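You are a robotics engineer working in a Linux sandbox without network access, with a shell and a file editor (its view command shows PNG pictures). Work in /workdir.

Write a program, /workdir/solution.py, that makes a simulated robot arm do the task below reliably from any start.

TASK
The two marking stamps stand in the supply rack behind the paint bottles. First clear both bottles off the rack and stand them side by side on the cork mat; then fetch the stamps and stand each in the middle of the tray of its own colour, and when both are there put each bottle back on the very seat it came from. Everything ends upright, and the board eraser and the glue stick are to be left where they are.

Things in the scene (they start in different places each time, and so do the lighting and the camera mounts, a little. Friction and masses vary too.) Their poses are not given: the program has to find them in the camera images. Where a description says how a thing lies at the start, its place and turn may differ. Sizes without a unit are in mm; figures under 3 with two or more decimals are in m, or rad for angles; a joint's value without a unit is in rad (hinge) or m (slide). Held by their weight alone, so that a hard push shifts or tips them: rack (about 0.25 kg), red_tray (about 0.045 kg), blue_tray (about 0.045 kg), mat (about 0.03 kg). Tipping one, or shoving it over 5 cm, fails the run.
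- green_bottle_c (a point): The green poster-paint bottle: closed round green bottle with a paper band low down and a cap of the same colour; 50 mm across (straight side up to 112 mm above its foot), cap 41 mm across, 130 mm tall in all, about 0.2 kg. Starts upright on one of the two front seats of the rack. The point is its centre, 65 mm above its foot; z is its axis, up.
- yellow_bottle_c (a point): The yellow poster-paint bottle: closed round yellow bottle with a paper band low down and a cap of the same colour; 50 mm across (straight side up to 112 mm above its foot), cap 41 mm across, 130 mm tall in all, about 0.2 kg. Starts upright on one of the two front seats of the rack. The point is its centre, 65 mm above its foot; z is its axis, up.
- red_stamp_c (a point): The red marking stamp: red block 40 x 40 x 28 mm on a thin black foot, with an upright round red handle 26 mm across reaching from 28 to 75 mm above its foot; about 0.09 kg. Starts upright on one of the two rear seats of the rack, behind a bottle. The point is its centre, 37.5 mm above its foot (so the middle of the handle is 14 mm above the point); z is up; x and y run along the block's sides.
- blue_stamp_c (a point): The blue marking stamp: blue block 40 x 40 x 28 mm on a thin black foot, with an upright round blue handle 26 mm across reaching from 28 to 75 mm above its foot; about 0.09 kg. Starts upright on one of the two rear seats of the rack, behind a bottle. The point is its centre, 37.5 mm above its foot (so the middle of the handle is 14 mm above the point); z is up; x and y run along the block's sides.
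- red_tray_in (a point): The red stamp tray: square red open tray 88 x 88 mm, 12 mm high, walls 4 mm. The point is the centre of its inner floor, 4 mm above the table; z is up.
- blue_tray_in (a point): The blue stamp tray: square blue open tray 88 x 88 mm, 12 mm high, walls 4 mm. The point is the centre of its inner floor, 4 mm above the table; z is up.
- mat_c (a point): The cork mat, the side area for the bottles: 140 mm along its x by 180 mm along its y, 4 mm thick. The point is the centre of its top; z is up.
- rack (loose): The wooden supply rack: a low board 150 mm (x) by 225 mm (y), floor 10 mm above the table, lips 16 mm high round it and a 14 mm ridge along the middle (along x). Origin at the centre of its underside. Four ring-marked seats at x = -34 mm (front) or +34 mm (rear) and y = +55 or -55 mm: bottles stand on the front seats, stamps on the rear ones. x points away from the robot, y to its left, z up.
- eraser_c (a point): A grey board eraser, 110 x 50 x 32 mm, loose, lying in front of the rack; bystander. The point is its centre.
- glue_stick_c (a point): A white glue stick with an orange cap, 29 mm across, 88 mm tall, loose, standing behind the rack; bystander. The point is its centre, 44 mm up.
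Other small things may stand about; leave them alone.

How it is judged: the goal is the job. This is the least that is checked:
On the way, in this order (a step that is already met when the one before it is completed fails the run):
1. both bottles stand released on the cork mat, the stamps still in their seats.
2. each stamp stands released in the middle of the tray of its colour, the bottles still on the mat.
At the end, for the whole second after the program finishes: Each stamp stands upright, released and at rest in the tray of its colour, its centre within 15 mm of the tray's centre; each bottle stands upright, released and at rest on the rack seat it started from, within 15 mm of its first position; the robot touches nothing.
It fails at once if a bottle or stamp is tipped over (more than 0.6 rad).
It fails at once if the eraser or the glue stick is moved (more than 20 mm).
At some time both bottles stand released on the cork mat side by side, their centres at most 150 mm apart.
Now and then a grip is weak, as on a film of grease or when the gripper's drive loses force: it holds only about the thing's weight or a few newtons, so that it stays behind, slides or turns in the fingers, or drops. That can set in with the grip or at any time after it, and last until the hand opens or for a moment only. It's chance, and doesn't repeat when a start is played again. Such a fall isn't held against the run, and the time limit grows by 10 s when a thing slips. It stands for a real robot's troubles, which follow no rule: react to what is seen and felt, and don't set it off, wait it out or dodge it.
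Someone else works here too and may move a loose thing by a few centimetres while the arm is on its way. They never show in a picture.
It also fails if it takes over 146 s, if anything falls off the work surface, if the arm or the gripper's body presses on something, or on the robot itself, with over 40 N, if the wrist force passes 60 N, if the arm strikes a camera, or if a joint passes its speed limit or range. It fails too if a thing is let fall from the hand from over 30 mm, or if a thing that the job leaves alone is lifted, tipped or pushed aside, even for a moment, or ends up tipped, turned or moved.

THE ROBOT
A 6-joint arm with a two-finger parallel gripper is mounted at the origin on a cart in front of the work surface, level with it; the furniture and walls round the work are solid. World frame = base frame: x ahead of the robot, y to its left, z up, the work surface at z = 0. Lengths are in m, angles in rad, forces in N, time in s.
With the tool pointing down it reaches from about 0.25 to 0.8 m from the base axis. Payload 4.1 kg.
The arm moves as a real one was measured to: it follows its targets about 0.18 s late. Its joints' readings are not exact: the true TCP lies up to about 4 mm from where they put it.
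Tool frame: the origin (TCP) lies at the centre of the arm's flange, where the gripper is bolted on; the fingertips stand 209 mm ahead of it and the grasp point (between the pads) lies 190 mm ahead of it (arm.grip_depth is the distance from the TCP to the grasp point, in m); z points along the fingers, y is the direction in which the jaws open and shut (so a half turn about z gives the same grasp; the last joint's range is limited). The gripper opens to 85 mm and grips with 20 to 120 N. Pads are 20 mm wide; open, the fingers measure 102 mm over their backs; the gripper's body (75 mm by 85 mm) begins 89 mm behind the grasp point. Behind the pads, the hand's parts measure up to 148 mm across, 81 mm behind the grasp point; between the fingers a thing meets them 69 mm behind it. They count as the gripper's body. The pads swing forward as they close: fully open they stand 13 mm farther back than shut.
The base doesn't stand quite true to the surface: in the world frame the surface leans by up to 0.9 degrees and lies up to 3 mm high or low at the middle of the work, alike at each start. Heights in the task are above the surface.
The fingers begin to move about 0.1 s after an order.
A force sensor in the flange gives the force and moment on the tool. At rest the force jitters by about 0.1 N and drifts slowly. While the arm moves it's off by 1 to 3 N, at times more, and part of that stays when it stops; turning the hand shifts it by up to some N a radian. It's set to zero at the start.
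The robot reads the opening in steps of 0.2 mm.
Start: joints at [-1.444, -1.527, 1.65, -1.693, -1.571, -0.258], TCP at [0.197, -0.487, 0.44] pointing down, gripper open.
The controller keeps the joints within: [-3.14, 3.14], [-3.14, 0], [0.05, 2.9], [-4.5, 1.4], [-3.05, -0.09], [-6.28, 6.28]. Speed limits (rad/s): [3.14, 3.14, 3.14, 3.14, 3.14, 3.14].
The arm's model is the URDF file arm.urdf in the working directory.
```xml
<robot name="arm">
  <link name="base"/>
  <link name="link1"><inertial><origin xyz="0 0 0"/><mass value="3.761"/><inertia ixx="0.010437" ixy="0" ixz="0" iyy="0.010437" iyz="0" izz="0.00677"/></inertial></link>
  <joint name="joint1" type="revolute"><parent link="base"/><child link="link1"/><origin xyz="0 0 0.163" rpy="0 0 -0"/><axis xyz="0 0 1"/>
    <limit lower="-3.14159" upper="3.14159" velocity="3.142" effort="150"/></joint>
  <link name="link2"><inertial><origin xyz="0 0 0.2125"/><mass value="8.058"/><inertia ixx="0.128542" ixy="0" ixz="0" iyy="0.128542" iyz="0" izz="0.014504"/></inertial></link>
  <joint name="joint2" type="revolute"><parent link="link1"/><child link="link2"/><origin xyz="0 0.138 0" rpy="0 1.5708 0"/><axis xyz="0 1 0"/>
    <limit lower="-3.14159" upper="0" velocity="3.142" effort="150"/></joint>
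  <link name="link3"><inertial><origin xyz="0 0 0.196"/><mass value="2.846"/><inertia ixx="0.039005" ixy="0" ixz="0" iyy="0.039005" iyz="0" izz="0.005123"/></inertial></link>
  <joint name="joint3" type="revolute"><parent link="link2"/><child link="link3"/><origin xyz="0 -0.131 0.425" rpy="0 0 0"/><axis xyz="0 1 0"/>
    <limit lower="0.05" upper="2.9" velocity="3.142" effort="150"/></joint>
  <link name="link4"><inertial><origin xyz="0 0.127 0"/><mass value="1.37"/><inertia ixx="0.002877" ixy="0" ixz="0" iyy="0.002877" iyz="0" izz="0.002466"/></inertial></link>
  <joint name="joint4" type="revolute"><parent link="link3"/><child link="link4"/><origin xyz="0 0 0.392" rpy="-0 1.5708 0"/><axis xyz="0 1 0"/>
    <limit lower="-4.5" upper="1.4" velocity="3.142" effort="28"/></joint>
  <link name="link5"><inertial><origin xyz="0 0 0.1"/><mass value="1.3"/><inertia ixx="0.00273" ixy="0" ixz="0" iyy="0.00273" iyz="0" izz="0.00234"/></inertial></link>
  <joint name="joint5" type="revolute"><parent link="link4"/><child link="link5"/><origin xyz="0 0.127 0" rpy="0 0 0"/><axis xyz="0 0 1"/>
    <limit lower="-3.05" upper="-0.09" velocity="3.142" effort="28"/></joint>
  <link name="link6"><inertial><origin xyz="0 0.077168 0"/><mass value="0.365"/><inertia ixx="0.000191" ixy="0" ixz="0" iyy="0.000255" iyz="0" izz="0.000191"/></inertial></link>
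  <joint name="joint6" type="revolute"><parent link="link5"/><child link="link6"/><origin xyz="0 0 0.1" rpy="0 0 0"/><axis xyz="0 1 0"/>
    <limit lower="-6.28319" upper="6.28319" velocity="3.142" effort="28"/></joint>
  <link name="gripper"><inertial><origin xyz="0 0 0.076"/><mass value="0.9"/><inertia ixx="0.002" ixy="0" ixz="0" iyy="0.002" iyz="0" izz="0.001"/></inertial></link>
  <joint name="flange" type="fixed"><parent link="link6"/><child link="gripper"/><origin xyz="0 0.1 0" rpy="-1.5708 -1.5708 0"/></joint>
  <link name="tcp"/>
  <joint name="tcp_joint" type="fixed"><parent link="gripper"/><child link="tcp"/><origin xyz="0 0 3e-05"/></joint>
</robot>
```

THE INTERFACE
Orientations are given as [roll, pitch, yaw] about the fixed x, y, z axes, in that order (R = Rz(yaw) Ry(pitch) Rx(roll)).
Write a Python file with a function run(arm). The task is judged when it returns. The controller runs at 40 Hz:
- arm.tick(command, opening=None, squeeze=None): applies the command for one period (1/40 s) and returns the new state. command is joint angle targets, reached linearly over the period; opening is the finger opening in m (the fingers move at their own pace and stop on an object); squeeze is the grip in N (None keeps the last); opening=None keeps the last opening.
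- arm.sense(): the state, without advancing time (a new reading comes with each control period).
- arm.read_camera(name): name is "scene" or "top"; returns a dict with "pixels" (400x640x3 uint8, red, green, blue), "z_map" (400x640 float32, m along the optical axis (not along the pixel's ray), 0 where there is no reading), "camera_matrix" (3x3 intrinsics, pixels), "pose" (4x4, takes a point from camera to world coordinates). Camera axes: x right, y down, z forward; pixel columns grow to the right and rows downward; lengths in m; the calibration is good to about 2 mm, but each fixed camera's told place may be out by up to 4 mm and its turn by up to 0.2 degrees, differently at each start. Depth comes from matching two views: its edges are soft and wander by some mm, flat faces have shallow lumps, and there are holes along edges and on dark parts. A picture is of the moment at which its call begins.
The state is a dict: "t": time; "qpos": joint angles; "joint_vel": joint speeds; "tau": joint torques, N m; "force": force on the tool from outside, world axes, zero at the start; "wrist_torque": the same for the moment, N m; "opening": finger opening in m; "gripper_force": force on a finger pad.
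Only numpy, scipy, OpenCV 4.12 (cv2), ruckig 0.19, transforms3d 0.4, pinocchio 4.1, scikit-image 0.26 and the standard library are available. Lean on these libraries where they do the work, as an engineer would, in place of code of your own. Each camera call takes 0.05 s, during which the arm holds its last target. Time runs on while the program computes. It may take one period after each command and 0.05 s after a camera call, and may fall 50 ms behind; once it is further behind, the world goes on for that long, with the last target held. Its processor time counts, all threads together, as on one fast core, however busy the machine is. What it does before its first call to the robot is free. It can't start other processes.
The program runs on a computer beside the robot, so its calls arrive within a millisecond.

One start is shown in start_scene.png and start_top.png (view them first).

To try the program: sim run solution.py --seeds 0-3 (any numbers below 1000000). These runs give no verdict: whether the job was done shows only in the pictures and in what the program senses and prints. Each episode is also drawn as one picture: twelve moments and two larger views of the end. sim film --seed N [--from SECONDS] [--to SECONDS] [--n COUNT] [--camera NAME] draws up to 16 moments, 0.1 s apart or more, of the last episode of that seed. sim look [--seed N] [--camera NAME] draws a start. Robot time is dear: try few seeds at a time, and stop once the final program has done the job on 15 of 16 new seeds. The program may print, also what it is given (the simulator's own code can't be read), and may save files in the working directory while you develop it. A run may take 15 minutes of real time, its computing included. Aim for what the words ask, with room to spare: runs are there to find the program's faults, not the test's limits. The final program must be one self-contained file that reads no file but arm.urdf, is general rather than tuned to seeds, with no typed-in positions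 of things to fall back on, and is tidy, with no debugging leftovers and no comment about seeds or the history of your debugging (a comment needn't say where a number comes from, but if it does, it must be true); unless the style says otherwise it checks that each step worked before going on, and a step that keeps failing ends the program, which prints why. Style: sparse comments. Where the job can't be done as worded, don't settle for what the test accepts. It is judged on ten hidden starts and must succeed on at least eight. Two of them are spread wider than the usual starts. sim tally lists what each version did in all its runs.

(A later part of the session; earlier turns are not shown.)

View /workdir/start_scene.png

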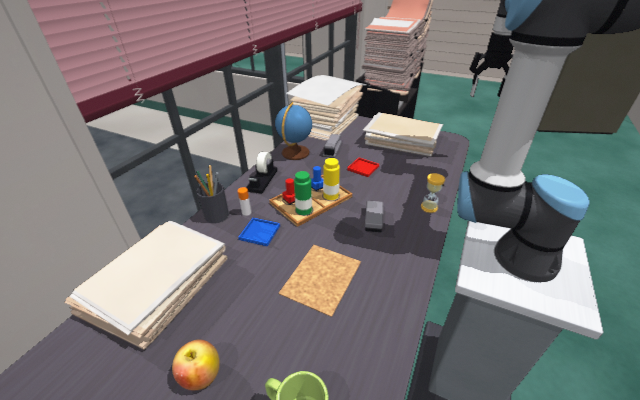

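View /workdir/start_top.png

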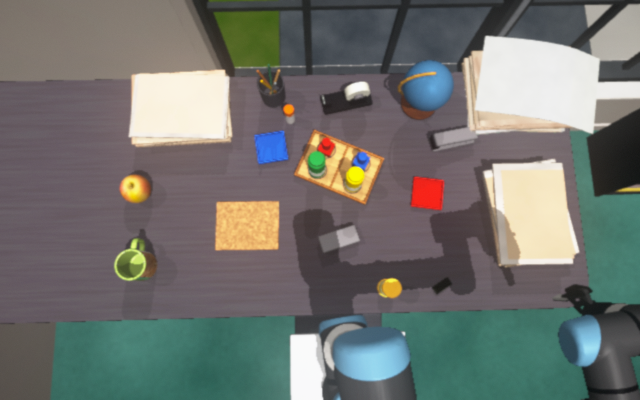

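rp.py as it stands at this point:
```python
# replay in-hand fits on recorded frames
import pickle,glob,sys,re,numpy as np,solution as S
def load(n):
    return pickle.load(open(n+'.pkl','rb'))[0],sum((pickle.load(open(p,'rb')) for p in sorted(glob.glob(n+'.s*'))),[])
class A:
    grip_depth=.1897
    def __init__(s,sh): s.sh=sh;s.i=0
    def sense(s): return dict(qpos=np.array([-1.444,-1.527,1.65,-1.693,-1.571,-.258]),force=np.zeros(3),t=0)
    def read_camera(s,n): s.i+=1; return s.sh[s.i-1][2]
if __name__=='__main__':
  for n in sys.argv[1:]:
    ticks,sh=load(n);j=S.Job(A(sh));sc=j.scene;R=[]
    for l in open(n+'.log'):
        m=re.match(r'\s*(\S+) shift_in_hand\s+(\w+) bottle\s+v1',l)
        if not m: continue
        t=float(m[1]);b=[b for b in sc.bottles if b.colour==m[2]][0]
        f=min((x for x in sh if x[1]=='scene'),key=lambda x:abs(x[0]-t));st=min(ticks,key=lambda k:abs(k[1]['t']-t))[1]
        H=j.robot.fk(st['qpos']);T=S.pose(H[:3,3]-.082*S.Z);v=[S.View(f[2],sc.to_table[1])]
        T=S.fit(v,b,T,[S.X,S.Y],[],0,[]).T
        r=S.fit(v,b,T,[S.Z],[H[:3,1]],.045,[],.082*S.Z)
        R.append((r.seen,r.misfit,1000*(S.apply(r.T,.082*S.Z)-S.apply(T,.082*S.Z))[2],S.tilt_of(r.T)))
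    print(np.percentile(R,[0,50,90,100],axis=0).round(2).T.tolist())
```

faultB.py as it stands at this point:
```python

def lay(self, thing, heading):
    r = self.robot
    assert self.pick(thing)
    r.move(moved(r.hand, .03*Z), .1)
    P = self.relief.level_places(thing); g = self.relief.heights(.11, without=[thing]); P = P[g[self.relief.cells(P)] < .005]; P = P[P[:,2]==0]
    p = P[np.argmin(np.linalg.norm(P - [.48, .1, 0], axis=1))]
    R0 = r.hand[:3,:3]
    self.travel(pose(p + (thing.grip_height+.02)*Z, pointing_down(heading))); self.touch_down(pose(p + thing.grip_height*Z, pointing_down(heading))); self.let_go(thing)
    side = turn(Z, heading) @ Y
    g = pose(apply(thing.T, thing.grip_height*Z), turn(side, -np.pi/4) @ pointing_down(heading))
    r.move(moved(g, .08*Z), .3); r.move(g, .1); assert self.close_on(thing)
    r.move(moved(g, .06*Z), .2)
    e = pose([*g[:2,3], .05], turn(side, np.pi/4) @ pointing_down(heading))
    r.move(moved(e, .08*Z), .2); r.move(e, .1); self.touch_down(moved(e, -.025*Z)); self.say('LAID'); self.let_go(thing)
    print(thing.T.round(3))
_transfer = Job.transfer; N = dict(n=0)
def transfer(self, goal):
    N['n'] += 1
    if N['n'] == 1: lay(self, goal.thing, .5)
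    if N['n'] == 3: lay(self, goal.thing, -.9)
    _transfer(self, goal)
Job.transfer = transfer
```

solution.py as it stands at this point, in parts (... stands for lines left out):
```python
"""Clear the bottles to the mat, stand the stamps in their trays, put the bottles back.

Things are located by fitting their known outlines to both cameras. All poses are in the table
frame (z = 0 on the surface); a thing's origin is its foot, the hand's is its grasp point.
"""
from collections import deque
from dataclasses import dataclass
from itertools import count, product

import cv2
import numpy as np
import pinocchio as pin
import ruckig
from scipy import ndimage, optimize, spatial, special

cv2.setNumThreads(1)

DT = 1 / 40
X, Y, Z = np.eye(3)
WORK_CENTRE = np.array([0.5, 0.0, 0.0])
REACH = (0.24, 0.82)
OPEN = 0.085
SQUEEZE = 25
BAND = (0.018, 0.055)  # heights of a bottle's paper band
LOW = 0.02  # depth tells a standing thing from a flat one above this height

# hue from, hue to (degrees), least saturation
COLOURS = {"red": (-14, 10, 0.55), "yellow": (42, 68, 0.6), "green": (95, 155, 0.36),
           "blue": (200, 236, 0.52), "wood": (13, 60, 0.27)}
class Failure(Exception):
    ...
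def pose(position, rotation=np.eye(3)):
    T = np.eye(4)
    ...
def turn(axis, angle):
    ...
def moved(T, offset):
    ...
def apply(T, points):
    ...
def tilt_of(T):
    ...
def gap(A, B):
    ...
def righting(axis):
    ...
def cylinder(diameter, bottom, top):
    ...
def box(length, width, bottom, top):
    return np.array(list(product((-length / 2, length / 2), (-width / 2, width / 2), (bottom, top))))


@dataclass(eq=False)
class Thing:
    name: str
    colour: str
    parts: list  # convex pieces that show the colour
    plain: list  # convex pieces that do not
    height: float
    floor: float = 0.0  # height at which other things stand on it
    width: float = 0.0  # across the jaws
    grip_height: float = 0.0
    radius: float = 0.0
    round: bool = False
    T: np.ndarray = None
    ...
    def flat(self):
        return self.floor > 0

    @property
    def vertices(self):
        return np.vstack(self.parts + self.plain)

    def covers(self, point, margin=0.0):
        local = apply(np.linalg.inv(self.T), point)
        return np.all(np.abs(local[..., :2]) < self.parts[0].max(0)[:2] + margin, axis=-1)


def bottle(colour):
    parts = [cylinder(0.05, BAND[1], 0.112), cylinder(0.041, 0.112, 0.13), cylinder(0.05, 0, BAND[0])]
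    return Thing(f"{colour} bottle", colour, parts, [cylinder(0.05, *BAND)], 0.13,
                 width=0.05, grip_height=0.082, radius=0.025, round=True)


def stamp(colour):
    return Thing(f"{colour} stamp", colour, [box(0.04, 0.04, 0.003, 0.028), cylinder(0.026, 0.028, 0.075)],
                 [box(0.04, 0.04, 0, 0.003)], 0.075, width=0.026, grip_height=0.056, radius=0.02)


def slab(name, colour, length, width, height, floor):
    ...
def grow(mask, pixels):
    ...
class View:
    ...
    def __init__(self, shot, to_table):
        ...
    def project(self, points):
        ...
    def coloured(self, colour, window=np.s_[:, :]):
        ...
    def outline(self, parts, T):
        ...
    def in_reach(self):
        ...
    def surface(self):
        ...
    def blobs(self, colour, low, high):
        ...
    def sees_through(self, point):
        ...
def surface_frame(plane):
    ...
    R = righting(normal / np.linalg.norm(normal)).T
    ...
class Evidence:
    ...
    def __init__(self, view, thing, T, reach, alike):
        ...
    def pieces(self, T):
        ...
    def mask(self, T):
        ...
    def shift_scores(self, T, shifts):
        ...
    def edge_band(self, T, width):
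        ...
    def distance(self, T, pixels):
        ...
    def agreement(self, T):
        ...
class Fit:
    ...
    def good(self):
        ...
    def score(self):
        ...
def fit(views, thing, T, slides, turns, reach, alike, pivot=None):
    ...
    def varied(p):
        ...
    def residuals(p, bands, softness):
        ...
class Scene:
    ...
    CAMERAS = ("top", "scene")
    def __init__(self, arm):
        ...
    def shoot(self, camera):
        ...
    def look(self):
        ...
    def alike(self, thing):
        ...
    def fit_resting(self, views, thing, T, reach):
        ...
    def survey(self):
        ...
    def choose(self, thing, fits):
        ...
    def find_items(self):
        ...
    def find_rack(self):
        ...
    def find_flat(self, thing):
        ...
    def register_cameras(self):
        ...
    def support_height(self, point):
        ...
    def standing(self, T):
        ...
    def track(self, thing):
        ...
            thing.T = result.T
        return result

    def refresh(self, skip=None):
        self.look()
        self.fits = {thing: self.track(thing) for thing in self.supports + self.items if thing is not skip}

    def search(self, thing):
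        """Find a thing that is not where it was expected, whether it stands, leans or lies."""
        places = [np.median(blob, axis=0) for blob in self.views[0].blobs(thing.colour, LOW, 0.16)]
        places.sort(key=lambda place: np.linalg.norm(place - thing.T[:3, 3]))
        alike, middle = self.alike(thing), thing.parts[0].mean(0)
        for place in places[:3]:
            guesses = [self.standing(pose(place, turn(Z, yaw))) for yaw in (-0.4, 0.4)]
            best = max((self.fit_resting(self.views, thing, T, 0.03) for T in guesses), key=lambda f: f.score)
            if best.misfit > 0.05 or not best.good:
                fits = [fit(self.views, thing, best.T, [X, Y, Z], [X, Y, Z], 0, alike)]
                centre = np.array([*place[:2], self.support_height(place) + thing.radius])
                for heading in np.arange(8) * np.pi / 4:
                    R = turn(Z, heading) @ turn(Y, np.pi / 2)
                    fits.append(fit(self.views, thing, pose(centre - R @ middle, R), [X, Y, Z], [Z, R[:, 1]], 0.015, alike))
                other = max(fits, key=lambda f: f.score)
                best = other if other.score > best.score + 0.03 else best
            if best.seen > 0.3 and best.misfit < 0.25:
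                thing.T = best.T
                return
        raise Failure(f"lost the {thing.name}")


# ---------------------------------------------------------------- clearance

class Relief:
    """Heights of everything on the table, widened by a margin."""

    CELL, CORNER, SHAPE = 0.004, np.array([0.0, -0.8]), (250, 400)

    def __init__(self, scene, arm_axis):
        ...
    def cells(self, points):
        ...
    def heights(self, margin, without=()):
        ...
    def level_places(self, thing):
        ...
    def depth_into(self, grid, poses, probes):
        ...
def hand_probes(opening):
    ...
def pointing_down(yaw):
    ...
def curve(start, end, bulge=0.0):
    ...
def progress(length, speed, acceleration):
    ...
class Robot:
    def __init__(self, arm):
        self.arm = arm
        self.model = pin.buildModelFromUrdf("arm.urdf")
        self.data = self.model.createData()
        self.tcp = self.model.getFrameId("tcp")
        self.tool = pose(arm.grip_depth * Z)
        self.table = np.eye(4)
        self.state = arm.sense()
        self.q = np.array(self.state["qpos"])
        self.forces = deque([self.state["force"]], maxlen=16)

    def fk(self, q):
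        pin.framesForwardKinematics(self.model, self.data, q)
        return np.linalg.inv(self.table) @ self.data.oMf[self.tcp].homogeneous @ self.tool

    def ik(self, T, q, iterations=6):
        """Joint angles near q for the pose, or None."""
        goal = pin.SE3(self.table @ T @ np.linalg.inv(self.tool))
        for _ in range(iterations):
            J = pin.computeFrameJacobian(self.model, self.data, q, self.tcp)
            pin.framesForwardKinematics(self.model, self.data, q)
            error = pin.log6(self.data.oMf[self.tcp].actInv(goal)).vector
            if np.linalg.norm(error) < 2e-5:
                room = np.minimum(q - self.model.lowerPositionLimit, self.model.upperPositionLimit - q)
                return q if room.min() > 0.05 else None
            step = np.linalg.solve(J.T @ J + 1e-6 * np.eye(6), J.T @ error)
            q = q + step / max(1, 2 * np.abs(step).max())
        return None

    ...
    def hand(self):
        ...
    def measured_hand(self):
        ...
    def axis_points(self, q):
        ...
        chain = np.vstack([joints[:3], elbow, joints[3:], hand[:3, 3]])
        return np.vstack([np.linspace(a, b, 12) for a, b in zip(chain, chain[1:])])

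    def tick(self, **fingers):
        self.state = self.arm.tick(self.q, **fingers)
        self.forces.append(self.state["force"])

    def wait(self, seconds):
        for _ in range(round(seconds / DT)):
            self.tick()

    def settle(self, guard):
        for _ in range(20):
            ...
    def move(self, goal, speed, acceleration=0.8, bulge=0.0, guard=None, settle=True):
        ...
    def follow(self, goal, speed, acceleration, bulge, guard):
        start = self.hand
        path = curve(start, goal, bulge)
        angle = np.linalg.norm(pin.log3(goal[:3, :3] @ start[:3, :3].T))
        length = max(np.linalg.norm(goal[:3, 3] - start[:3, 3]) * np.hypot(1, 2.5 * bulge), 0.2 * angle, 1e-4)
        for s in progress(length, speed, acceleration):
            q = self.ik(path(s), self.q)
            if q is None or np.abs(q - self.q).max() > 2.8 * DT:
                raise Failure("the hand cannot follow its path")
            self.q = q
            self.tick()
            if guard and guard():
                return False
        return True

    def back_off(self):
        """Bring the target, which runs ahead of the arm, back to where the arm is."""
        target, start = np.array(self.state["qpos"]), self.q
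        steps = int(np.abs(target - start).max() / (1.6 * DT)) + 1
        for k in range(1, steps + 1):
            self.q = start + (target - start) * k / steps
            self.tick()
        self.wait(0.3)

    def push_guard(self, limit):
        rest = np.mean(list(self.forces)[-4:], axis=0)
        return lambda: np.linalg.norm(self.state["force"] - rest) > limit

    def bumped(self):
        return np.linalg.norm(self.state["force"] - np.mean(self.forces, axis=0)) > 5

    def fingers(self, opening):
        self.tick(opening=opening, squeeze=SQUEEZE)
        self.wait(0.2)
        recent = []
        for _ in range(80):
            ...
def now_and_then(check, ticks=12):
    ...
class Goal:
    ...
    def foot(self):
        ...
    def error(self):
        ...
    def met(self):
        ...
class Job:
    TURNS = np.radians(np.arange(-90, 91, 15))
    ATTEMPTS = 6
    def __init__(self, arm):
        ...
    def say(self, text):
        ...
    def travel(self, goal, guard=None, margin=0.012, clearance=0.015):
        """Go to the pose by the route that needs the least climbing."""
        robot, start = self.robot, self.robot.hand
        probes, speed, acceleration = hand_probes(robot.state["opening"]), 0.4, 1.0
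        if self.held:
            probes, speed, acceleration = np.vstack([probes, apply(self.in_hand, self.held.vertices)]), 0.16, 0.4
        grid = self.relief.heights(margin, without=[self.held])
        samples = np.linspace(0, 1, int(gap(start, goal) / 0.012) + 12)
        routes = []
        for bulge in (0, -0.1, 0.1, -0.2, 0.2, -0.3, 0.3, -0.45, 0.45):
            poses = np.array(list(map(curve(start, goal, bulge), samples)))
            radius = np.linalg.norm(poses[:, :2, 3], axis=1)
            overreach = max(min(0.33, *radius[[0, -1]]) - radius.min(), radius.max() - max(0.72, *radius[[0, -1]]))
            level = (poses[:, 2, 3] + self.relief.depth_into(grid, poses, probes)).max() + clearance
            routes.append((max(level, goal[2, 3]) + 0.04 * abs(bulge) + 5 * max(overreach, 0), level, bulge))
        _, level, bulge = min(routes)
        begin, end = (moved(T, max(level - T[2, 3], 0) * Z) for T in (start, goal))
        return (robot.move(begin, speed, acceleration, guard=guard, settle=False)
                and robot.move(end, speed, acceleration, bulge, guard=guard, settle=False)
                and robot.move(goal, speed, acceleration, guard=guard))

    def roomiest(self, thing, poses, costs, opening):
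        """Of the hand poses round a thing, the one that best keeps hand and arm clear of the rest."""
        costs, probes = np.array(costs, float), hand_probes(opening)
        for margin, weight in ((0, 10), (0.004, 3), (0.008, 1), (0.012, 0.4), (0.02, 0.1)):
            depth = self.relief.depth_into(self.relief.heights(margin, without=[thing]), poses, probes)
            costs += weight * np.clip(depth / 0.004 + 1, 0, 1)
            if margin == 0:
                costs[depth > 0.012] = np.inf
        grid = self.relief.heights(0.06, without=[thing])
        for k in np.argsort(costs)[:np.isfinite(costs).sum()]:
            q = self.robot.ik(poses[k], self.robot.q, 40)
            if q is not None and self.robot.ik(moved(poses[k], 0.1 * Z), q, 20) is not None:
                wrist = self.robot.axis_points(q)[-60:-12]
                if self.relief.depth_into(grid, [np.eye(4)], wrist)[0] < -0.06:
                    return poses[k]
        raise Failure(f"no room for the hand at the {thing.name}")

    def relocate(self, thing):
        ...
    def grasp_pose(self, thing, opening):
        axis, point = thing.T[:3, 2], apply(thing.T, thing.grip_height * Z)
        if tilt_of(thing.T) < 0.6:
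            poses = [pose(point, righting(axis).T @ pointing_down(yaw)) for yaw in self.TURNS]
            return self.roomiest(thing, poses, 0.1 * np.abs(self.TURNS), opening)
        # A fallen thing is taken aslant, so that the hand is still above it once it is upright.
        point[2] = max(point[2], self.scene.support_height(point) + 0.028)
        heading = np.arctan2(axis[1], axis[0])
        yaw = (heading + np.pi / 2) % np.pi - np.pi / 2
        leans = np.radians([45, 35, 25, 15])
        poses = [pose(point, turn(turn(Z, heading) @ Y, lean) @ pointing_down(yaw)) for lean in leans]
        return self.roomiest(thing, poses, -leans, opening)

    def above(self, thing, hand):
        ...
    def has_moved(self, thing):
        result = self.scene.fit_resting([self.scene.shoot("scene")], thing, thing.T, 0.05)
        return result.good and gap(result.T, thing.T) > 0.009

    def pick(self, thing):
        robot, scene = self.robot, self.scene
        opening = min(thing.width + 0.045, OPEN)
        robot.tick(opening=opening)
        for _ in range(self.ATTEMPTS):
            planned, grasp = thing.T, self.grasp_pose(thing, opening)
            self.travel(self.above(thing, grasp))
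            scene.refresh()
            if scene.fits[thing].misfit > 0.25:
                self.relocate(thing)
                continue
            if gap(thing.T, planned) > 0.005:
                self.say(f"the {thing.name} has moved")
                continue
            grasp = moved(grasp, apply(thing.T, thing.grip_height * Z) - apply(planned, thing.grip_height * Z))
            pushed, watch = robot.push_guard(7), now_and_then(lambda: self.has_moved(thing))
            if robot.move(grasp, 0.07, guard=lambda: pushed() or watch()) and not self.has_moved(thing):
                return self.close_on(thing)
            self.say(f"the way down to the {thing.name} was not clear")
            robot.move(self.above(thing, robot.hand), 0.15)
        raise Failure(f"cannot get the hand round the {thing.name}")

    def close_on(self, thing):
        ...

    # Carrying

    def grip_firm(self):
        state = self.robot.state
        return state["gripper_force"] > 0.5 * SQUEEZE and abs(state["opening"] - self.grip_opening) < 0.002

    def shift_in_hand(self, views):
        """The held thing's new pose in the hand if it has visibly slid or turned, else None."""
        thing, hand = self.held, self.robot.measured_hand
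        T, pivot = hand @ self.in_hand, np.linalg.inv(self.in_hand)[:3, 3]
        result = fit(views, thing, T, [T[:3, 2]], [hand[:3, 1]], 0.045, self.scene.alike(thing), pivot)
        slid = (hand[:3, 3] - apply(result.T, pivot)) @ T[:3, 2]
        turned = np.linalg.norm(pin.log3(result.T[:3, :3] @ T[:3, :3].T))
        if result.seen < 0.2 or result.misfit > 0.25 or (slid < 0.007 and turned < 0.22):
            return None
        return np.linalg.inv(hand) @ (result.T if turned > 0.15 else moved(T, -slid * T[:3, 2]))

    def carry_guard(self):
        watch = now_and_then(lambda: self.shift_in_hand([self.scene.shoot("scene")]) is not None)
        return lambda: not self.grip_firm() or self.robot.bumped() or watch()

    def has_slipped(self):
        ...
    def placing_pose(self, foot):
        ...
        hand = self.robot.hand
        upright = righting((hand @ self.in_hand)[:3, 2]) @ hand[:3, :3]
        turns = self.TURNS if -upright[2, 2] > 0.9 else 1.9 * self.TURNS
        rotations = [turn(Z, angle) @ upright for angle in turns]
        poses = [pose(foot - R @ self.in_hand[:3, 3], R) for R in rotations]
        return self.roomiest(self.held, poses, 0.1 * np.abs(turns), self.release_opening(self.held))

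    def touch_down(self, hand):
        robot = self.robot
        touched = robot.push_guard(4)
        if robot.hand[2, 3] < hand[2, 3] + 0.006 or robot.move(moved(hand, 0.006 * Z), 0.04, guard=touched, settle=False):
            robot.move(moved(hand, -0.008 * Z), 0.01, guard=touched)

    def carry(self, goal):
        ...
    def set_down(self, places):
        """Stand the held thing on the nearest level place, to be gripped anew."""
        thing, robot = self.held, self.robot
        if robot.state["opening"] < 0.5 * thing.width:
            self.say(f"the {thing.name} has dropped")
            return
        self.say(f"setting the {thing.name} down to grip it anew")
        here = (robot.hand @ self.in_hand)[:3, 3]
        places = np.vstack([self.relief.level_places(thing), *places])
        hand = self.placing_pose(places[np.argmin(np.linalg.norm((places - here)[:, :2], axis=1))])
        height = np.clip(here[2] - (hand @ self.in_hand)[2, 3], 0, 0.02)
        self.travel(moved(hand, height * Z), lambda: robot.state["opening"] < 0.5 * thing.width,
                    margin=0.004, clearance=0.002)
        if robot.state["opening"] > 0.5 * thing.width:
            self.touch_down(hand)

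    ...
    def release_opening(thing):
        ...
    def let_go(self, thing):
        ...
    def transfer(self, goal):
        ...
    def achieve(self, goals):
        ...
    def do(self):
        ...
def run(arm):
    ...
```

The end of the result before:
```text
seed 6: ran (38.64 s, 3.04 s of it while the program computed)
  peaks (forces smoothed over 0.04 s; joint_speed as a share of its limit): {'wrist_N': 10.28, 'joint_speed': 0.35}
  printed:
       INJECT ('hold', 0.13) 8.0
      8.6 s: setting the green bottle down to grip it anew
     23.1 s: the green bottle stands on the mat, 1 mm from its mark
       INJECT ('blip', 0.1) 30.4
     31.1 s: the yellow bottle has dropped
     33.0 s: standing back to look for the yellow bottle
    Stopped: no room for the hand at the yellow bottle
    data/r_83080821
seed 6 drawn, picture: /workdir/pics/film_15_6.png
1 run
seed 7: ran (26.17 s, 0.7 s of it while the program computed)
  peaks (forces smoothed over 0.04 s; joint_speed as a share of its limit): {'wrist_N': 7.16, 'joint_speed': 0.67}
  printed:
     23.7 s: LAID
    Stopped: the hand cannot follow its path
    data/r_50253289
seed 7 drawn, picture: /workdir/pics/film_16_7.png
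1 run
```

```bash
cd /workdir; sim film --seed 6 --from 30.2 --to 33.2 --n 12; awk '$1>30' data/r_83080821.log | grep yellow; sim film --seed 7 --from 18 --to 26.1 --n 12
```

```text
picture: /workdir/pics/part_0_6.png
 30.15 shift_in_hand  yellow bottle  v1 seen 0.55 mis 0.00 d [-0.  0. -0.] tilt 0.00 at [0.458 0.001 0.031]
 30.50 shift_in_hand  yellow bottle  v1 seen 0.60 mis 0.00 d [-0.   0.  -0.5] tilt 0.01 at [ 0.453 -0.046  0.03 ]
 31.07 shift_in_hand  yellow bottle  v2 seen 0.09 mis 2.06 d [-0.  -0.  51.4] tilt 0.29 at [ 0.472 -0.085  0.086]
 33.03 fit_resting    yellow bottle  v2 seen 0.31 mis 2.41 d [ 69.6 -48.7   0. ] tilt 0.00 at [ 0.52  -0.124  0.01 ]
 33.03 fit_resting    yellow bottle  v2 seen 0.34 mis 2.12 d [ 7.3 -7.9  0. ] tilt 0.00 at [ 0.527 -0.132  0.   ]
 35.73 fit_resting    yellow bottle  v2 seen 0.41 mis 3.74 d [ 14.9 -55.7   0. ] tilt 0.00 at [ 0.465 -0.131  0.01 ]
 35.73 fit_resting    yellow bottle  v2 seen 0.40 mis 3.20 d [0.6 1.4 0. ] tilt 0.00 at [ 0.466 -0.13   0.   ]
 35.73 fit_resting    yellow bottle  v2 seen 0.86 mis 1.93 d [ 57.4 -42.1   0. ] tilt 0.00 at [ 0.534 -0.186  0.   ]
 35.73 fit_resting    yellow bottle  v2 seen 0.85 mis 1.90 d [ 57.6 -42.    0. ] tilt 0.00 at [ 0.534 -0.186  0.   ]
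 35.73 search         yellow bottle  v2 seen 0.86 mis 0.21 d [ 14.6 -14.7 -74.1] tilt 0.17 at [ 0.536 -0.196 -0.073]
 35.73 search         yellow bottle  v2 seen 0.43 mis 2.34 d [ 13.8 -16.9  -1.9] tilt 1.35 at [ 0.409 -0.163  0.005]
 35.73 search         yellow bottle  v2 seen 0.40 mis 0.80 d [ 12.9 -25.1 -30.5] tilt 1.73 at [ 0.504 -0.249  0.008]
 35.73 search         yellow bottle  v2 seen 0.41 mis 0.76 d [ 12.1 -21.5 -27. ] tilt 1.71 at [ 0.493 -0.248  0.009]
 35.73 search         yellow bottle  v2 seen 0.59 mis 0.48 d [ 29.  -24.2  -1. ] tilt 1.41 at [ 0.569 -0.22   0.011]
 35.73 search         yellow bottle  v2 seen 0.72 mis 0.37 d [ 25.6 -25.9 -39.6] tilt 2.64 at [ 0.539 -0.187  0.058]
 35.73 search         yellow bottle  v2 seen 0.35 mis 1.60 d [21.3  9.4 -1.6] tilt 1.74 at [ 0.541 -0.065  0.037]
 35.73 search         yellow bottle  v2 seen 0.37 mis 0.75 d [  8.9   6.1 -16.4] tilt 1.50 at [ 0.486 -0.055  0.003]
 35.73 search         yellow bottle  v2 seen 0.46 mis 0.76 d [ 23.7 -21.5  -4.8] tilt 0.83 at [ 0.447 -0.133 -0.035]
picture: /workdir/pics/part_1_7.png
```

View /workdir/pics/part_0_6.png

View /workdir/pics/part_1_7.png

```bash
cd /workdir; python - <<'E'
from rp import *
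import cv2
t,sh=load('data/r_83080821')
cv2.imwrite('m.png',np.vstack([np.hstack([cv2.resize(x[2]['pixels'][100:280,220:460,::-1],None,fx=3,fy=3,interpolation=0) for x in s]) for s in (sh[-2:],[x for x in sh if 31<x[0]<31.2])]))
E
tail -20 data/r_50253289.log | grep bottle
```

View /workdir/m.png

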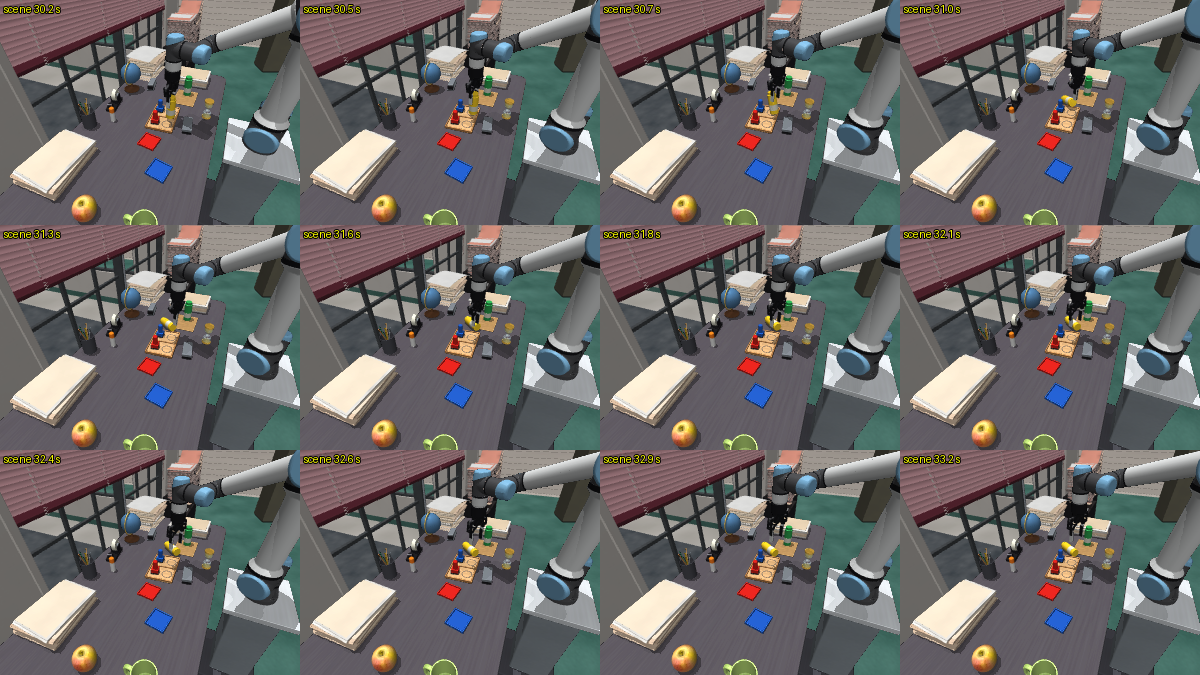

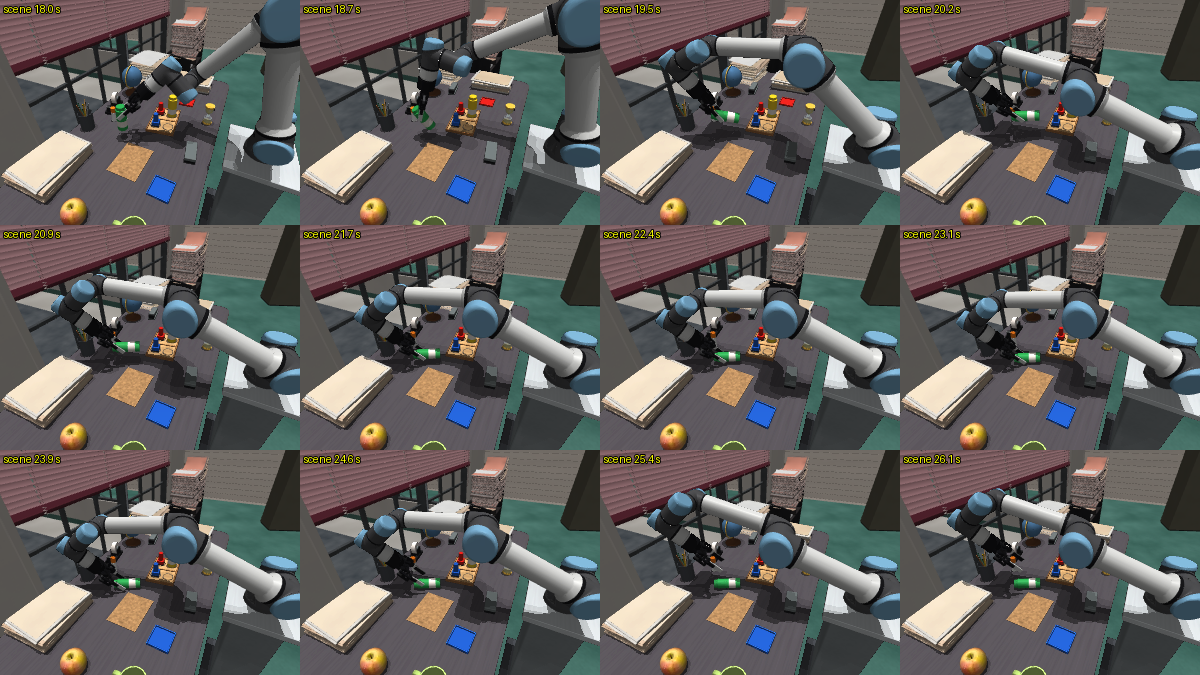

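```text
  3.23 fit_resting    green bottle   v2 seen 0.83 mis 0.01 d [ 1.2 -0.9  0. ] tilt 0.00 at [0.452 0.026 0.01 ]
  3.23 fit_resting    yellow bottle  v2 seen 0.84 mis 0.00 d [ 0.1 -0.1  0. ] tilt 0.00 at [ 0.469 -0.082  0.01 ]
  3.77 fit_resting    green bottle   v1 seen 0.83 mis 0.00 d [-0.4 -0.2  0. ] tilt 0.00 at [0.452 0.026 0.01 ]
  4.12 fit_resting    green bottle   v1 seen 0.83 mis 0.00 d [-0.5 -0.1  0. ] tilt 0.00 at [0.452 0.026 0.01 ]
  4.47 fit_resting    green bottle   v1 seen 0.83 mis 0.01 d [-0.1  0.   0. ] tilt 0.00 at [0.452 0.026 0.01 ]
  4.83 fit_resting    green bottle   v1 seen 0.82 mis 0.01 d [-0.3 -0.3  0. ] tilt 0.00 at [0.452 0.026 0.01 ]
  5.17 fit_resting    green bottle   v1 seen 0.84 mis 0.00 d [-0.8 -0.2  0. ] tilt 0.00 at [0.451 0.026 0.01 ]
  5.33 fit_resting    green bottle   v1 seen 0.83 mis 0.00 d [ 0.3 -0.   0. ] tilt 0.00 at [0.452 0.026 0.01 ]
  5.80 close_on       green bottle   v2 seen 0.70 mis 0.00 d [ 0.4  0.7 -0. ] tilt 0.00 at [0.453 0.027 0.01 ]
 13.22 fit_resting    green bottle   v2 seen 0.77 mis 0.00 d [ 1.6 -3.   0. ] tilt 0.00 at [0.633 0.182 0.   ]
 13.22 fit_resting    yellow bottle  v2 seen 0.87 mis 0.01 d [ 0.1 -0.8  0. ] tilt 0.00 at [ 0.47  -0.083  0.01 ]
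 16.68 close_on       green bottle   v2 seen 0.80 mis 0.00 d [ 0.4 -0.7 -0. ] tilt 0.00 at [ 0.634  0.181 -0.   ]
```

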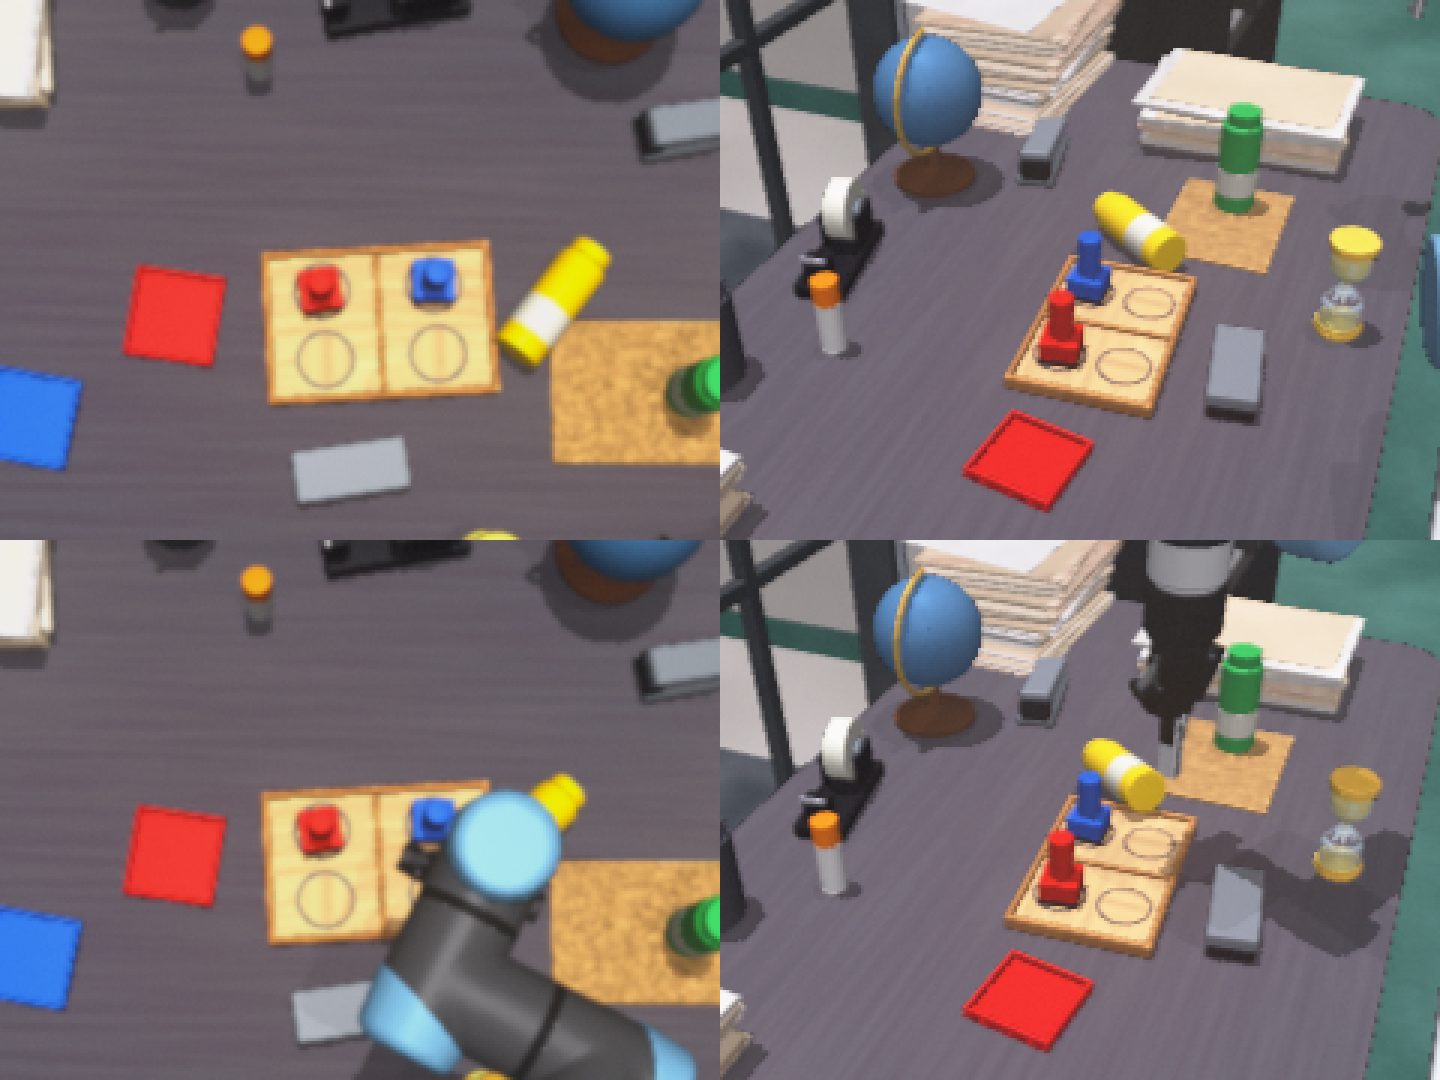

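```bash
cd /workdir; cat > t3.py <<'E'
import pickle,numpy as np,solution as S
class A:
    grip_depth=.1897
    def sense(s): return dict(qpos=np.zeros(6),force=0)
R=S.Robot(A())
for n in ['32875774','1802248','18925235','59317301','83080821']:
    T=pickle.load(open(f'data/r_{n}.pkl','rb'))[0];g=lambda k:np.array([x[1][k] for x in T])
    t,F,M,o,gf=g('t'),g('force'),g('wrist_torque'),g('opening'),g('gripper_force');P=np.array([R.fk(x[1]['qpos'])[:3,3] for x in T])
    v=np.linalg.norm(np.gradient(P[:,:2],t,axis=0),axis=1)
    hp=lambda X,k:np.array([X[max(i-k+1,0):i+1].mean(0)-X[max(i-15,0):max(i-k,1)].mean(0) for i in range(len(X))])
    m=(gf>10)&(o>.04)&(v>.02)
    a,b=hp(F,3),hp(M,2)
    print(n,'Fz',np.percentile(a[m,2],[50,99,100]).round(2),'Fxy',np.percentile(np.linalg.norm(a[m,:2],axis=1),[50,99,100]).round(2),'M',np.percentile(np.linalg.norm(b[m,:2],axis=1),[50,99,100]).round(2))
for lo,hi in((7.95,8.5),(30.4,30.9)):
  for i in np.flatnonzero((t>lo)&(t<hi)): print(round(t[i],3),(F[i]-F[np.searchsorted(t,lo)]).round(1),a[i].round(1),b[i].round(2),o[i],round(gf[i]),P[i].round(3))
E
python t3.py
```

```text
32875774 Fz [-0.03  0.8   1.15] Fxy [0.48 1.25 1.51] M [0.04 0.17 0.22]
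1802248 Fz [-0.02  0.89  1.19] Fxy [0.48 1.34 1.66] M [0.04 0.19 0.23]
18925235 Fz [0.   0.72 0.86] Fxy [0.5  1.2  1.54] M [0.04 0.18 0.22]
59317301 Fz [0.01 0.66 0.96] Fxy [0.51 1.3  1.72] M [0.04 0.18 0.22]
83080821 Fz [0.12 0.7  0.76] Fxy [0.5  1.15 1.17] M [0.04 0.2  0.2 ]
7.958 [0. 0. 0.] [-0.1 -0.3  0.2] [-0.09  0.02 -0.  ] 0.048438 27 [ 0.456 -0.162  0.116]
7.983 [-0.1  0.1 -0.1] [-0.2 -0.9  0.2] [-0.16  0.02  0.  ] 0.048438 27 [ 0.455 -0.165  0.116]
8.008 [ 0.3  0.8 -0.3] [-0.2 -1.2 -0.1] [-0.09  0.    0.01] 0.048438 27 [ 0.455 -0.168  0.116]
8.033 [-0.1  1.2 -0.7] [-0.2 -0.8 -0.4] [0.01 0.   0.01] 0.048438 27 [ 0.454 -0.171  0.116]
8.058 [ 0.1  1.6 -0.6] [-0.2 -0.3 -0.6] [ 0.05  0.01 -0.  ] 0.048438 27 [ 0.454 -0.174  0.117]
8.083 [-0.   1.2 -0.3] [-0.2 -0.1 -0.6] [ 0.05  0.01 -0.  ] 0.048438 27 [ 0.453 -0.177  0.117]
8.108 [0.2 1.4 0.3] [-0.1 -0.  -0.2] [ 0.04 -0.    0.  ] 0.048438 27 [ 0.453 -0.18   0.117]
8.133 [-0.3  1.2  1.9] [-0.2 -0.1  0.6] [ 0.02 -0.    0.  ] 0.050544 0 [ 0.453 -0.184  0.117]
8.158 [-0.1  1.8  2.3] [-0.3  0.2  1.6] [ 0.01 -0.   -0.  ] 0.051246 0 [ 0.452 -0.187  0.117]
8.183 [0.2 1.5 2.1] [-0.2  0.3  2.3] [ 0.02 -0.02  0.  ] 0.05148 0 [ 0.452 -0.191  0.117]
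8.208 [-0.1  2.6  4.6] [-0.1  0.7  3.1] [ 0.36 -0.13 -0.  ] 0.05148 2 [ 0.451 -0.195  0.117]
8.233 [0.8 1.1 1.5] [0.2 0.6 2.7] [ 0.35 -0.13 -0.  ] 0.05148 0 [ 0.451 -0.198  0.117]
8.308 [-0.2 -0.5  1.7] [ 0.1 -0.1  2.4] [-0.08  0.01  0.  ] 0.05148 0 [ 0.449 -0.21   0.117]
8.333 [-0.9 -1.1  2.7] [-0.2 -1.3  1.6] [-0.28  0.07 -0.01] 0.05148 0 [ 0.449 -0.213  0.117]
8.358 [-1.  -3.8  2. ] [-0.7 -3.   1.3] [-0.55  0.11 -0.01] 0.05148 0 [ 0.449 -0.215  0.117]
8.383 [-0.6 -2.2  2.3] [-0.9 -3.6  1.4] [-0.62  0.1  -0.01] 0.05148 0 [ 0.449 -0.214  0.117]
8.408 [-0.2  0.4  1.6] [-0.7 -3.1  0.9] [-0.33  0.04  0.  ] 0.05148 0 [ 0.449 -0.213  0.117]
8.433 [0.4 1.6 1.7] [-0.1 -1.2  0.6] [-0.03 -0.01  0.  ] 0.05148 0 [ 0.449 -0.211  0.117]
8.458 [-0.3  1.5  1.8] [0.1 0.5 0.3] [ 0.14 -0.03  0.  ] 0.05148 0 [ 0.45  -0.208  0.117]
8.483 [0.3 1.7 2.2] [0.3 1.2 0.2] [ 0.2  -0.03  0.01] 0.05148 0 [ 0.45  -0.206  0.117]
30.425 [-0.6 -0.4 -0.3] [-0.4  0.1  0.3] [ 0.03 -0.01 -0.01] 0.048672 26 [ 0.454 -0.032  0.115]
30.45 [ 0.  -0.3  0. ] [-0.3  0.3  0.4] [ 0.02 -0.01  0.  ] 0.048672 26 [ 0.454 -0.036  0.115]
30.475 [ 0.3 -0.8 -0.5] [-0.1  0.1  0.3] [ 0.01 -0.    0.02] 0.048672 26 [ 0.454 -0.039  0.115]
30.5 [ 0.5 -1.1 -0.5] [ 0.3 -0.1  0.2] [ 0.   -0.    0.02] 0.048672 26 [ 0.453 -0.043  0.115]
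30.575 [-0.1 -0.8  1.2] [ 0.3 -0.3  0.5] [-0.06  0.    0.01] 0.051948 0 [ 0.452 -0.055  0.115]
30.6 [2.3 0.9 1.3] [1.  0.3 0.9] [ 0.06 -0.22  0.  ] 0.051948 0 [ 0.452 -0.058  0.115]
30.625 [ 0.4 -0.4  1. ] [0.9 0.6 1.4] [ 0.12 -0.24 -0.  ] 0.051948 0 [ 0.452 -0.061  0.115]
30.65 [1.4 0.1 0.4] [1.4 0.9 1.1] [ 0.12 -0.25 -0.  ] 0.051948 1 [ 0.451 -0.064  0.115]
30.675 [0.4 0.8 1.3] [0.7 0.8 1. ] [ 0.11 -0.2  -0.  ] 0.051948 0 [ 0.451 -0.067  0.115]
30.7 [0.5 1.5 1.1] [0.5 1.3 0.9] [0.08 0.   0.01] 0.049374 0 [ 0.451 -0.07   0.115]
30.725 [1.2 1.2 0.4] [0.5 1.7 0.8] [0.1  0.03 0.01] 0.045864 0 [ 0.45  -0.073  0.115]
30.75 [0.7 0.2 0.6] [0.4 1.4 0.5] [0.03 0.06 0.02] 0.042353999999999996 0 [ 0.45  -0.076  0.115]
30.775 [ 0.5 -1.8  1.1] [0.4 0.1 0.4] [-0.13  0.06  0.01] 0.03861 0 [ 0.45  -0.08   0.115]
30.8 [ 0.5 -3.8  1. ] [ 0.2 -1.7  0.5] [-0.43  0.08 -0.  ] 0.034866 0 [ 0.45  -0.082  0.116]
30.825 [ 0.6 -3.3  1.2] [ 0.  -3.1  0.6] [-0.54  0.11 -0.01] 0.030888 0 [ 0.449 -0.083  0.115]
30.85 [ 1.  -1.2  1.1] [ 0.1 -2.9  0.6] [-0.34  0.1  -0.  ] 0.027143999999999998 0 [ 0.45  -0.082  0.115]
30.875 [ 0.8 -1.1  1.4] [ 0.1 -1.9  0.6] [-0.12  0.08  0.  ] 0.0234 0 [ 0.45  -0.081  0.115]
```

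```bash
cd /workdir; python - <<'E'
s=open('solution.py').read()
def rep(a,b,n=1):
    global s
    assert s.count(a)==n,(s.count(a),a); s=s.replace(a,b)
rep('''            if q is None or np.abs(q - self.q).max() > 2.8 * DT:
                raise Failure("the hand cannot follow its path")
            self.q = q
            self.tick()
''','''            if q is None:
                raise Failure("the hand cannot follow its path")
            self.step_to(q)
''')
rep('''        target, start = np.array(self.state["qpos"]), self.q
        steps = int(np.abs(target - start).max() / (1.6 * DT)) + 1
        for k in range(1, steps + 1):
            self.q = start + (target - start) * k / steps
            self.tick()
''','''        self.step_to(np.array(self.state["qpos"]))
''')
rep('''    def wait(self''','''    def step_to(self, q):
        steps = int(np.abs(q - self.q).max() / (JOINT_SPEED * DT)) + 1
        for self.q in np.linspace(self.q, q, steps + 1)[1:]:
            self.tick()

    def wait(self''')
rep("def ik(self, T, q, iterations=6)","def ik(self, T, q, iterations=12)")
rep("OPEN = 0.085\n","JOINT_SPEED = 2.0\nOPEN = 0.085\n")
rep('''    def bumped(self):
        return np.linalg.norm(self.state["force"] - np.mean(self.forces, axis=0)) > 5
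''','''    def jolt_guard(self):
        """Trips on a sudden change of load: weight lost, or the held thing catching on something."""
        loads = deque(maxlen=16)

        def jolted():
            loads.append(np.r_[self.state["force"], self.state["wrist_torque"]])
            if len(loads) < 8:
                return False
            history = np.array(loads)
            change = history[-3:].mean(0) - history[:-3].mean(0)
            return change[2] > 1.35 or np.linalg.norm(change[:3]) > 3 or np.linalg.norm(change[3:]) > 0.3
        return jolted
''')
rep("np.mean(list(self.forces)[-4:], axis=0)","np.mean(self.forces, axis=0)")
rep('deque([self.state["force"]], maxlen=16)','deque([self.state["force"]], maxlen=4)')
rep("        return lambda: not self.grip_firm() or self.robot.bumped() or watch()","        jolted = self.robot.jolt_guard()\n        return lambda: not self.grip_firm() or jolted() or watch()")
rep("            probes, speed, acceleration = np.vstack([probes, apply(self.in_hand, self.held.vertices)]), 0.16, 0.4",
    "            probes = np.vstack([probes, apply(self.in_hand, self.held.vertices)])\n            speed, acceleration = self.held.carry_speed, 0.4")
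rep("    radius: float = 0.0\n","    radius: float = 0.0\n    carry_speed: float = 0.0\n")
rep("radius=0.025, round=True","radius=0.025, carry_speed=0.11, round=True")
rep("0.075, width=0.026, grip_height=0.056, radius=0.02)","0.075,\n                 width=0.026, grip_height=0.056, radius=0.02, carry_speed=0.14)")
rep("    def covers(self",'''    def grip_point(self, T):
        return apply(T, self.grip_height * Z)

    def drift(self, T):
        return np.linalg.norm(self.grip_point(T) - self.grip_point(self.T))

    def covers(self''')
rep("gap(result.T, thing.T) > 0.009","thing.drift(result.T) > 0.009")
rep("gap(thing.T, planned) > 0.005","thing.drift(planned) > 0.005")
rep("apply(thing.T, thing.grip_height * Z) - apply(planned, thing.grip_height * Z)","thing.grip_point(thing.T) - thing.grip_point(planned)")
rep("apply(thing.T, thing.grip_height * Z)","thing.grip_point(thing.T)")
a=s.index("    def search"); b=s.index("# ---------------------------------------------------------------- clearance")
s=s[:a]+'''    def poses_at(self, thing, place):
        """Fits of the thing standing, leaning and lying at the place."""
        alike, middle = self.alike(thing), thing.parts[0].mean(0)
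        for yaw in (-0.4, 0.4):
            upright = self.fit_resting(self.views, thing, self.standing(pose(place, turn(Z, yaw))), 0.03)
            yield upright
            yield fit(self.views, thing, upright.T, [X, Y, Z], [X, Y, Z], 0, alike)
        centre = np.array([*place[:2], self.support_height(place) + thing.radius])
        for heading in np.arange(12) * np.pi / 6:
            R = turn(Z, heading) @ turn(Y, np.pi / 2)
            yield fit(self.views, thing, pose(centre - R @ middle, R), [X, Y, Z], [Z, R[:, 1]], 0.015, alike)

    def search(self, thing):
        """Find a thing that is not where it was expected."""
        places = [np.median(blob, axis=0) for blob in self.views[0].blobs(thing.colour, LOW, 0.16)]
        places.sort(key=lambda place: np.linalg.norm(place - thing.T[:3, 3]))
        fits = [f for place in places[:3] for f in self.poses_at(thing, place)
                if -0.01 < apply(f.T, thing.vertices)[:, 2].min() < 0.025]
        best = max(fits, key=lambda f: f.score + 0.03 * (tilt_of(f.T) < 0.01), default=None)
        if best is None or best.seen < 0.3 or best.misfit > 0.25:
            raise Failure(f"lost the {thing.name}")
        thing.T = best.T


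'''+s[b:]
rep("if q is not None and self.robot.ik","if q is not None and q[2] > 0.3 and self.robot.ik")
rep('''        hand = self.placing_pose(places[np.argmin(np.linalg.norm((places - here)[:, :2], axis=1))])
        height = np.clip(here[2] - (hand @ self.in_hand)[2, 3], 0, 0.02)
        self.travel(moved(hand, height * Z), lambda: robot.state["opening"] < 0.5 * thing.width,
                    margin=0.004, clearance=0.002)
        if robot.state["opening"] > 0.5 * thing.width:
            self.touch_down(hand)
''','''        hand = self.first_placing_pose(places[np.argsort(np.linalg.norm((places - here)[:, :2], axis=1))])
        if tilt_of(robot.hand @ self.in_hand) > 0.6:
            self.travel(moved(hand, 0.02 * Z), self.hand_empty)
        else:
            # A slipping thing is not lifted any more than it must be.
            height = np.clip(here[2] - (hand @ self.in_hand)[2, 3], 0, 0.02)
            self.travel(moved(hand, height * Z), self.hand_empty, margin=0.004, clearance=0.002)
        if not self.hand_empty():
            self.touch_down(hand)
''')
rep('''        if robot.state["opening"] < 0.5 * thing.width:''','''        if self.hand_empty():''')
rep('''    def shift_in_hand''','''    def hand_empty(self):
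        return self.robot.state["opening"] < 0.5 * self.held.width

    def shift_in_hand''')
rep('''    def touch_down''','''    def first_placing_pose(self, places):
        for foot in places[:2000:200]:
            with suppress(Failure):
                return self.placing_pose(foot)
        raise Failure(f"nowhere to set the {self.held.name} down")

    def touch_down''')
rep("from dataclasses","from contextlib import suppress\nfrom dataclasses")
rep('''        self.say(f"setting the {thing.name} down to grip it anew")
''','')
rep('''        if tilt_of(robot.hand @ self.in_hand) > 0.6:
''','''        if tilt_of(robot.hand @ self.in_hand) > 0.6:
            self.say(f"standing the {thing.name} up")
''')
rep('''            # A slipping thing''','''            self.say(f"the {thing.name} is slipping; setting it down to grip it anew")
            # A slipping thing''')
open('solution.py','w').write(s)
E
python - <<'E'
from rp import *
import time
t,sh=load('data/r_83080821');j=S.Job(A(sh));sc=j.scene
sc.views=[S.View(x[2],T) for x,T in zip(sh[-2:],sc.to_table)]
b=sc.bottles[1];b.T=S.pose([.45,-.08,0]);t=time.time();sc.search(b);print(b.T.round(3),time.time()-t,sc.track(b))
print(j.grasp_pose(b,.085).round(2))
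E
cat solution.py faultA.py devtail.py > devA.py; sed -i 's/\[.48, .1, 0\]/[.42, .1, 0]/; s/.11, without/.10, without/' faultB.py; cat solution.py faultB.py devtail.py > devB.py
sim run devA.py --seeds 6 & sim run devB.py --seeds 7; wait
```

```text
[[-0.052  0.615  0.787  0.47 ]
 [ 0.02   0.788 -0.615 -0.139]
 [-0.998 -0.016 -0.053  0.028]
 [ 0.     0.     0.     1.   ]] 15.529761791229248 Fit(T=array([[-0.05171056,  0.60929182,  0.79125818,  0.46971789],
       [ 0.01978995,  0.79278781, -0.60917636, -0.14021948],
       [-0.99846601, -0.0158419 , -0.05305335,  0.02817647],
       [ 0.        ,  0.        ,  0.        ,  1.        ]]), seen=np.float64(0.8655737704918033), misfit=np.float64(0.0011904761904761906))
[[ 0.77 -0.61 -0.21  0.53]
 [-0.59 -0.79  0.16 -0.19]
 [-0.26  0.   -0.97  0.03]
 [ 0.    0.    0.    1.  ]]
seed 7: ran (27.82 s, 0.53 s of it while the program computed)
  peaks (forces smoothed over 0.04 s; joint_speed as a share of its limit): {'wrist_N': 7.69, 'joint_speed': 0.5}
  printed:
     24.2 s: LAID
     26.1 s: standing back to look for the green bottle
    Stopped: the hand cannot follow its path
    data/r_69789992
seed 7 drawn, picture: /workdir/pics/film_18_7.png
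1 run
seed 6: stopped at 37.71 s: the force at the wrist passed 60 N (37.71 s, 2.15 s of it while the program computed)
  peaks (forces smoothed over 0.04 s; joint_speed as a share of its limit): {'wrist_N': 60.46, 'joint_speed': 0.35}
  printed:
       INJECT ('hold', 0.13) 8.8
      9.2 s: the green bottle is slipping; setting it down to grip it anew
     24.1 s: the green bottle stands on the mat, 0 mm from its mark
       INJECT ('blip', 0.1) 31.7
     32.2 s: the carry was interrupted
     33.1 s: the carry was interrupted
     34.0 s: the carry was interrupted
     34.8 s: the carry was interrupted
     35.7 s: the carry was interrupted
     36.6 s: the carry was interrupted
     36.6 s: the yellow bottle is slipping; setting it down to grip it anew
    data/r_49312468
seed 6 drawn, picture: /workdir/pics/film_17_6.png
1 run
```

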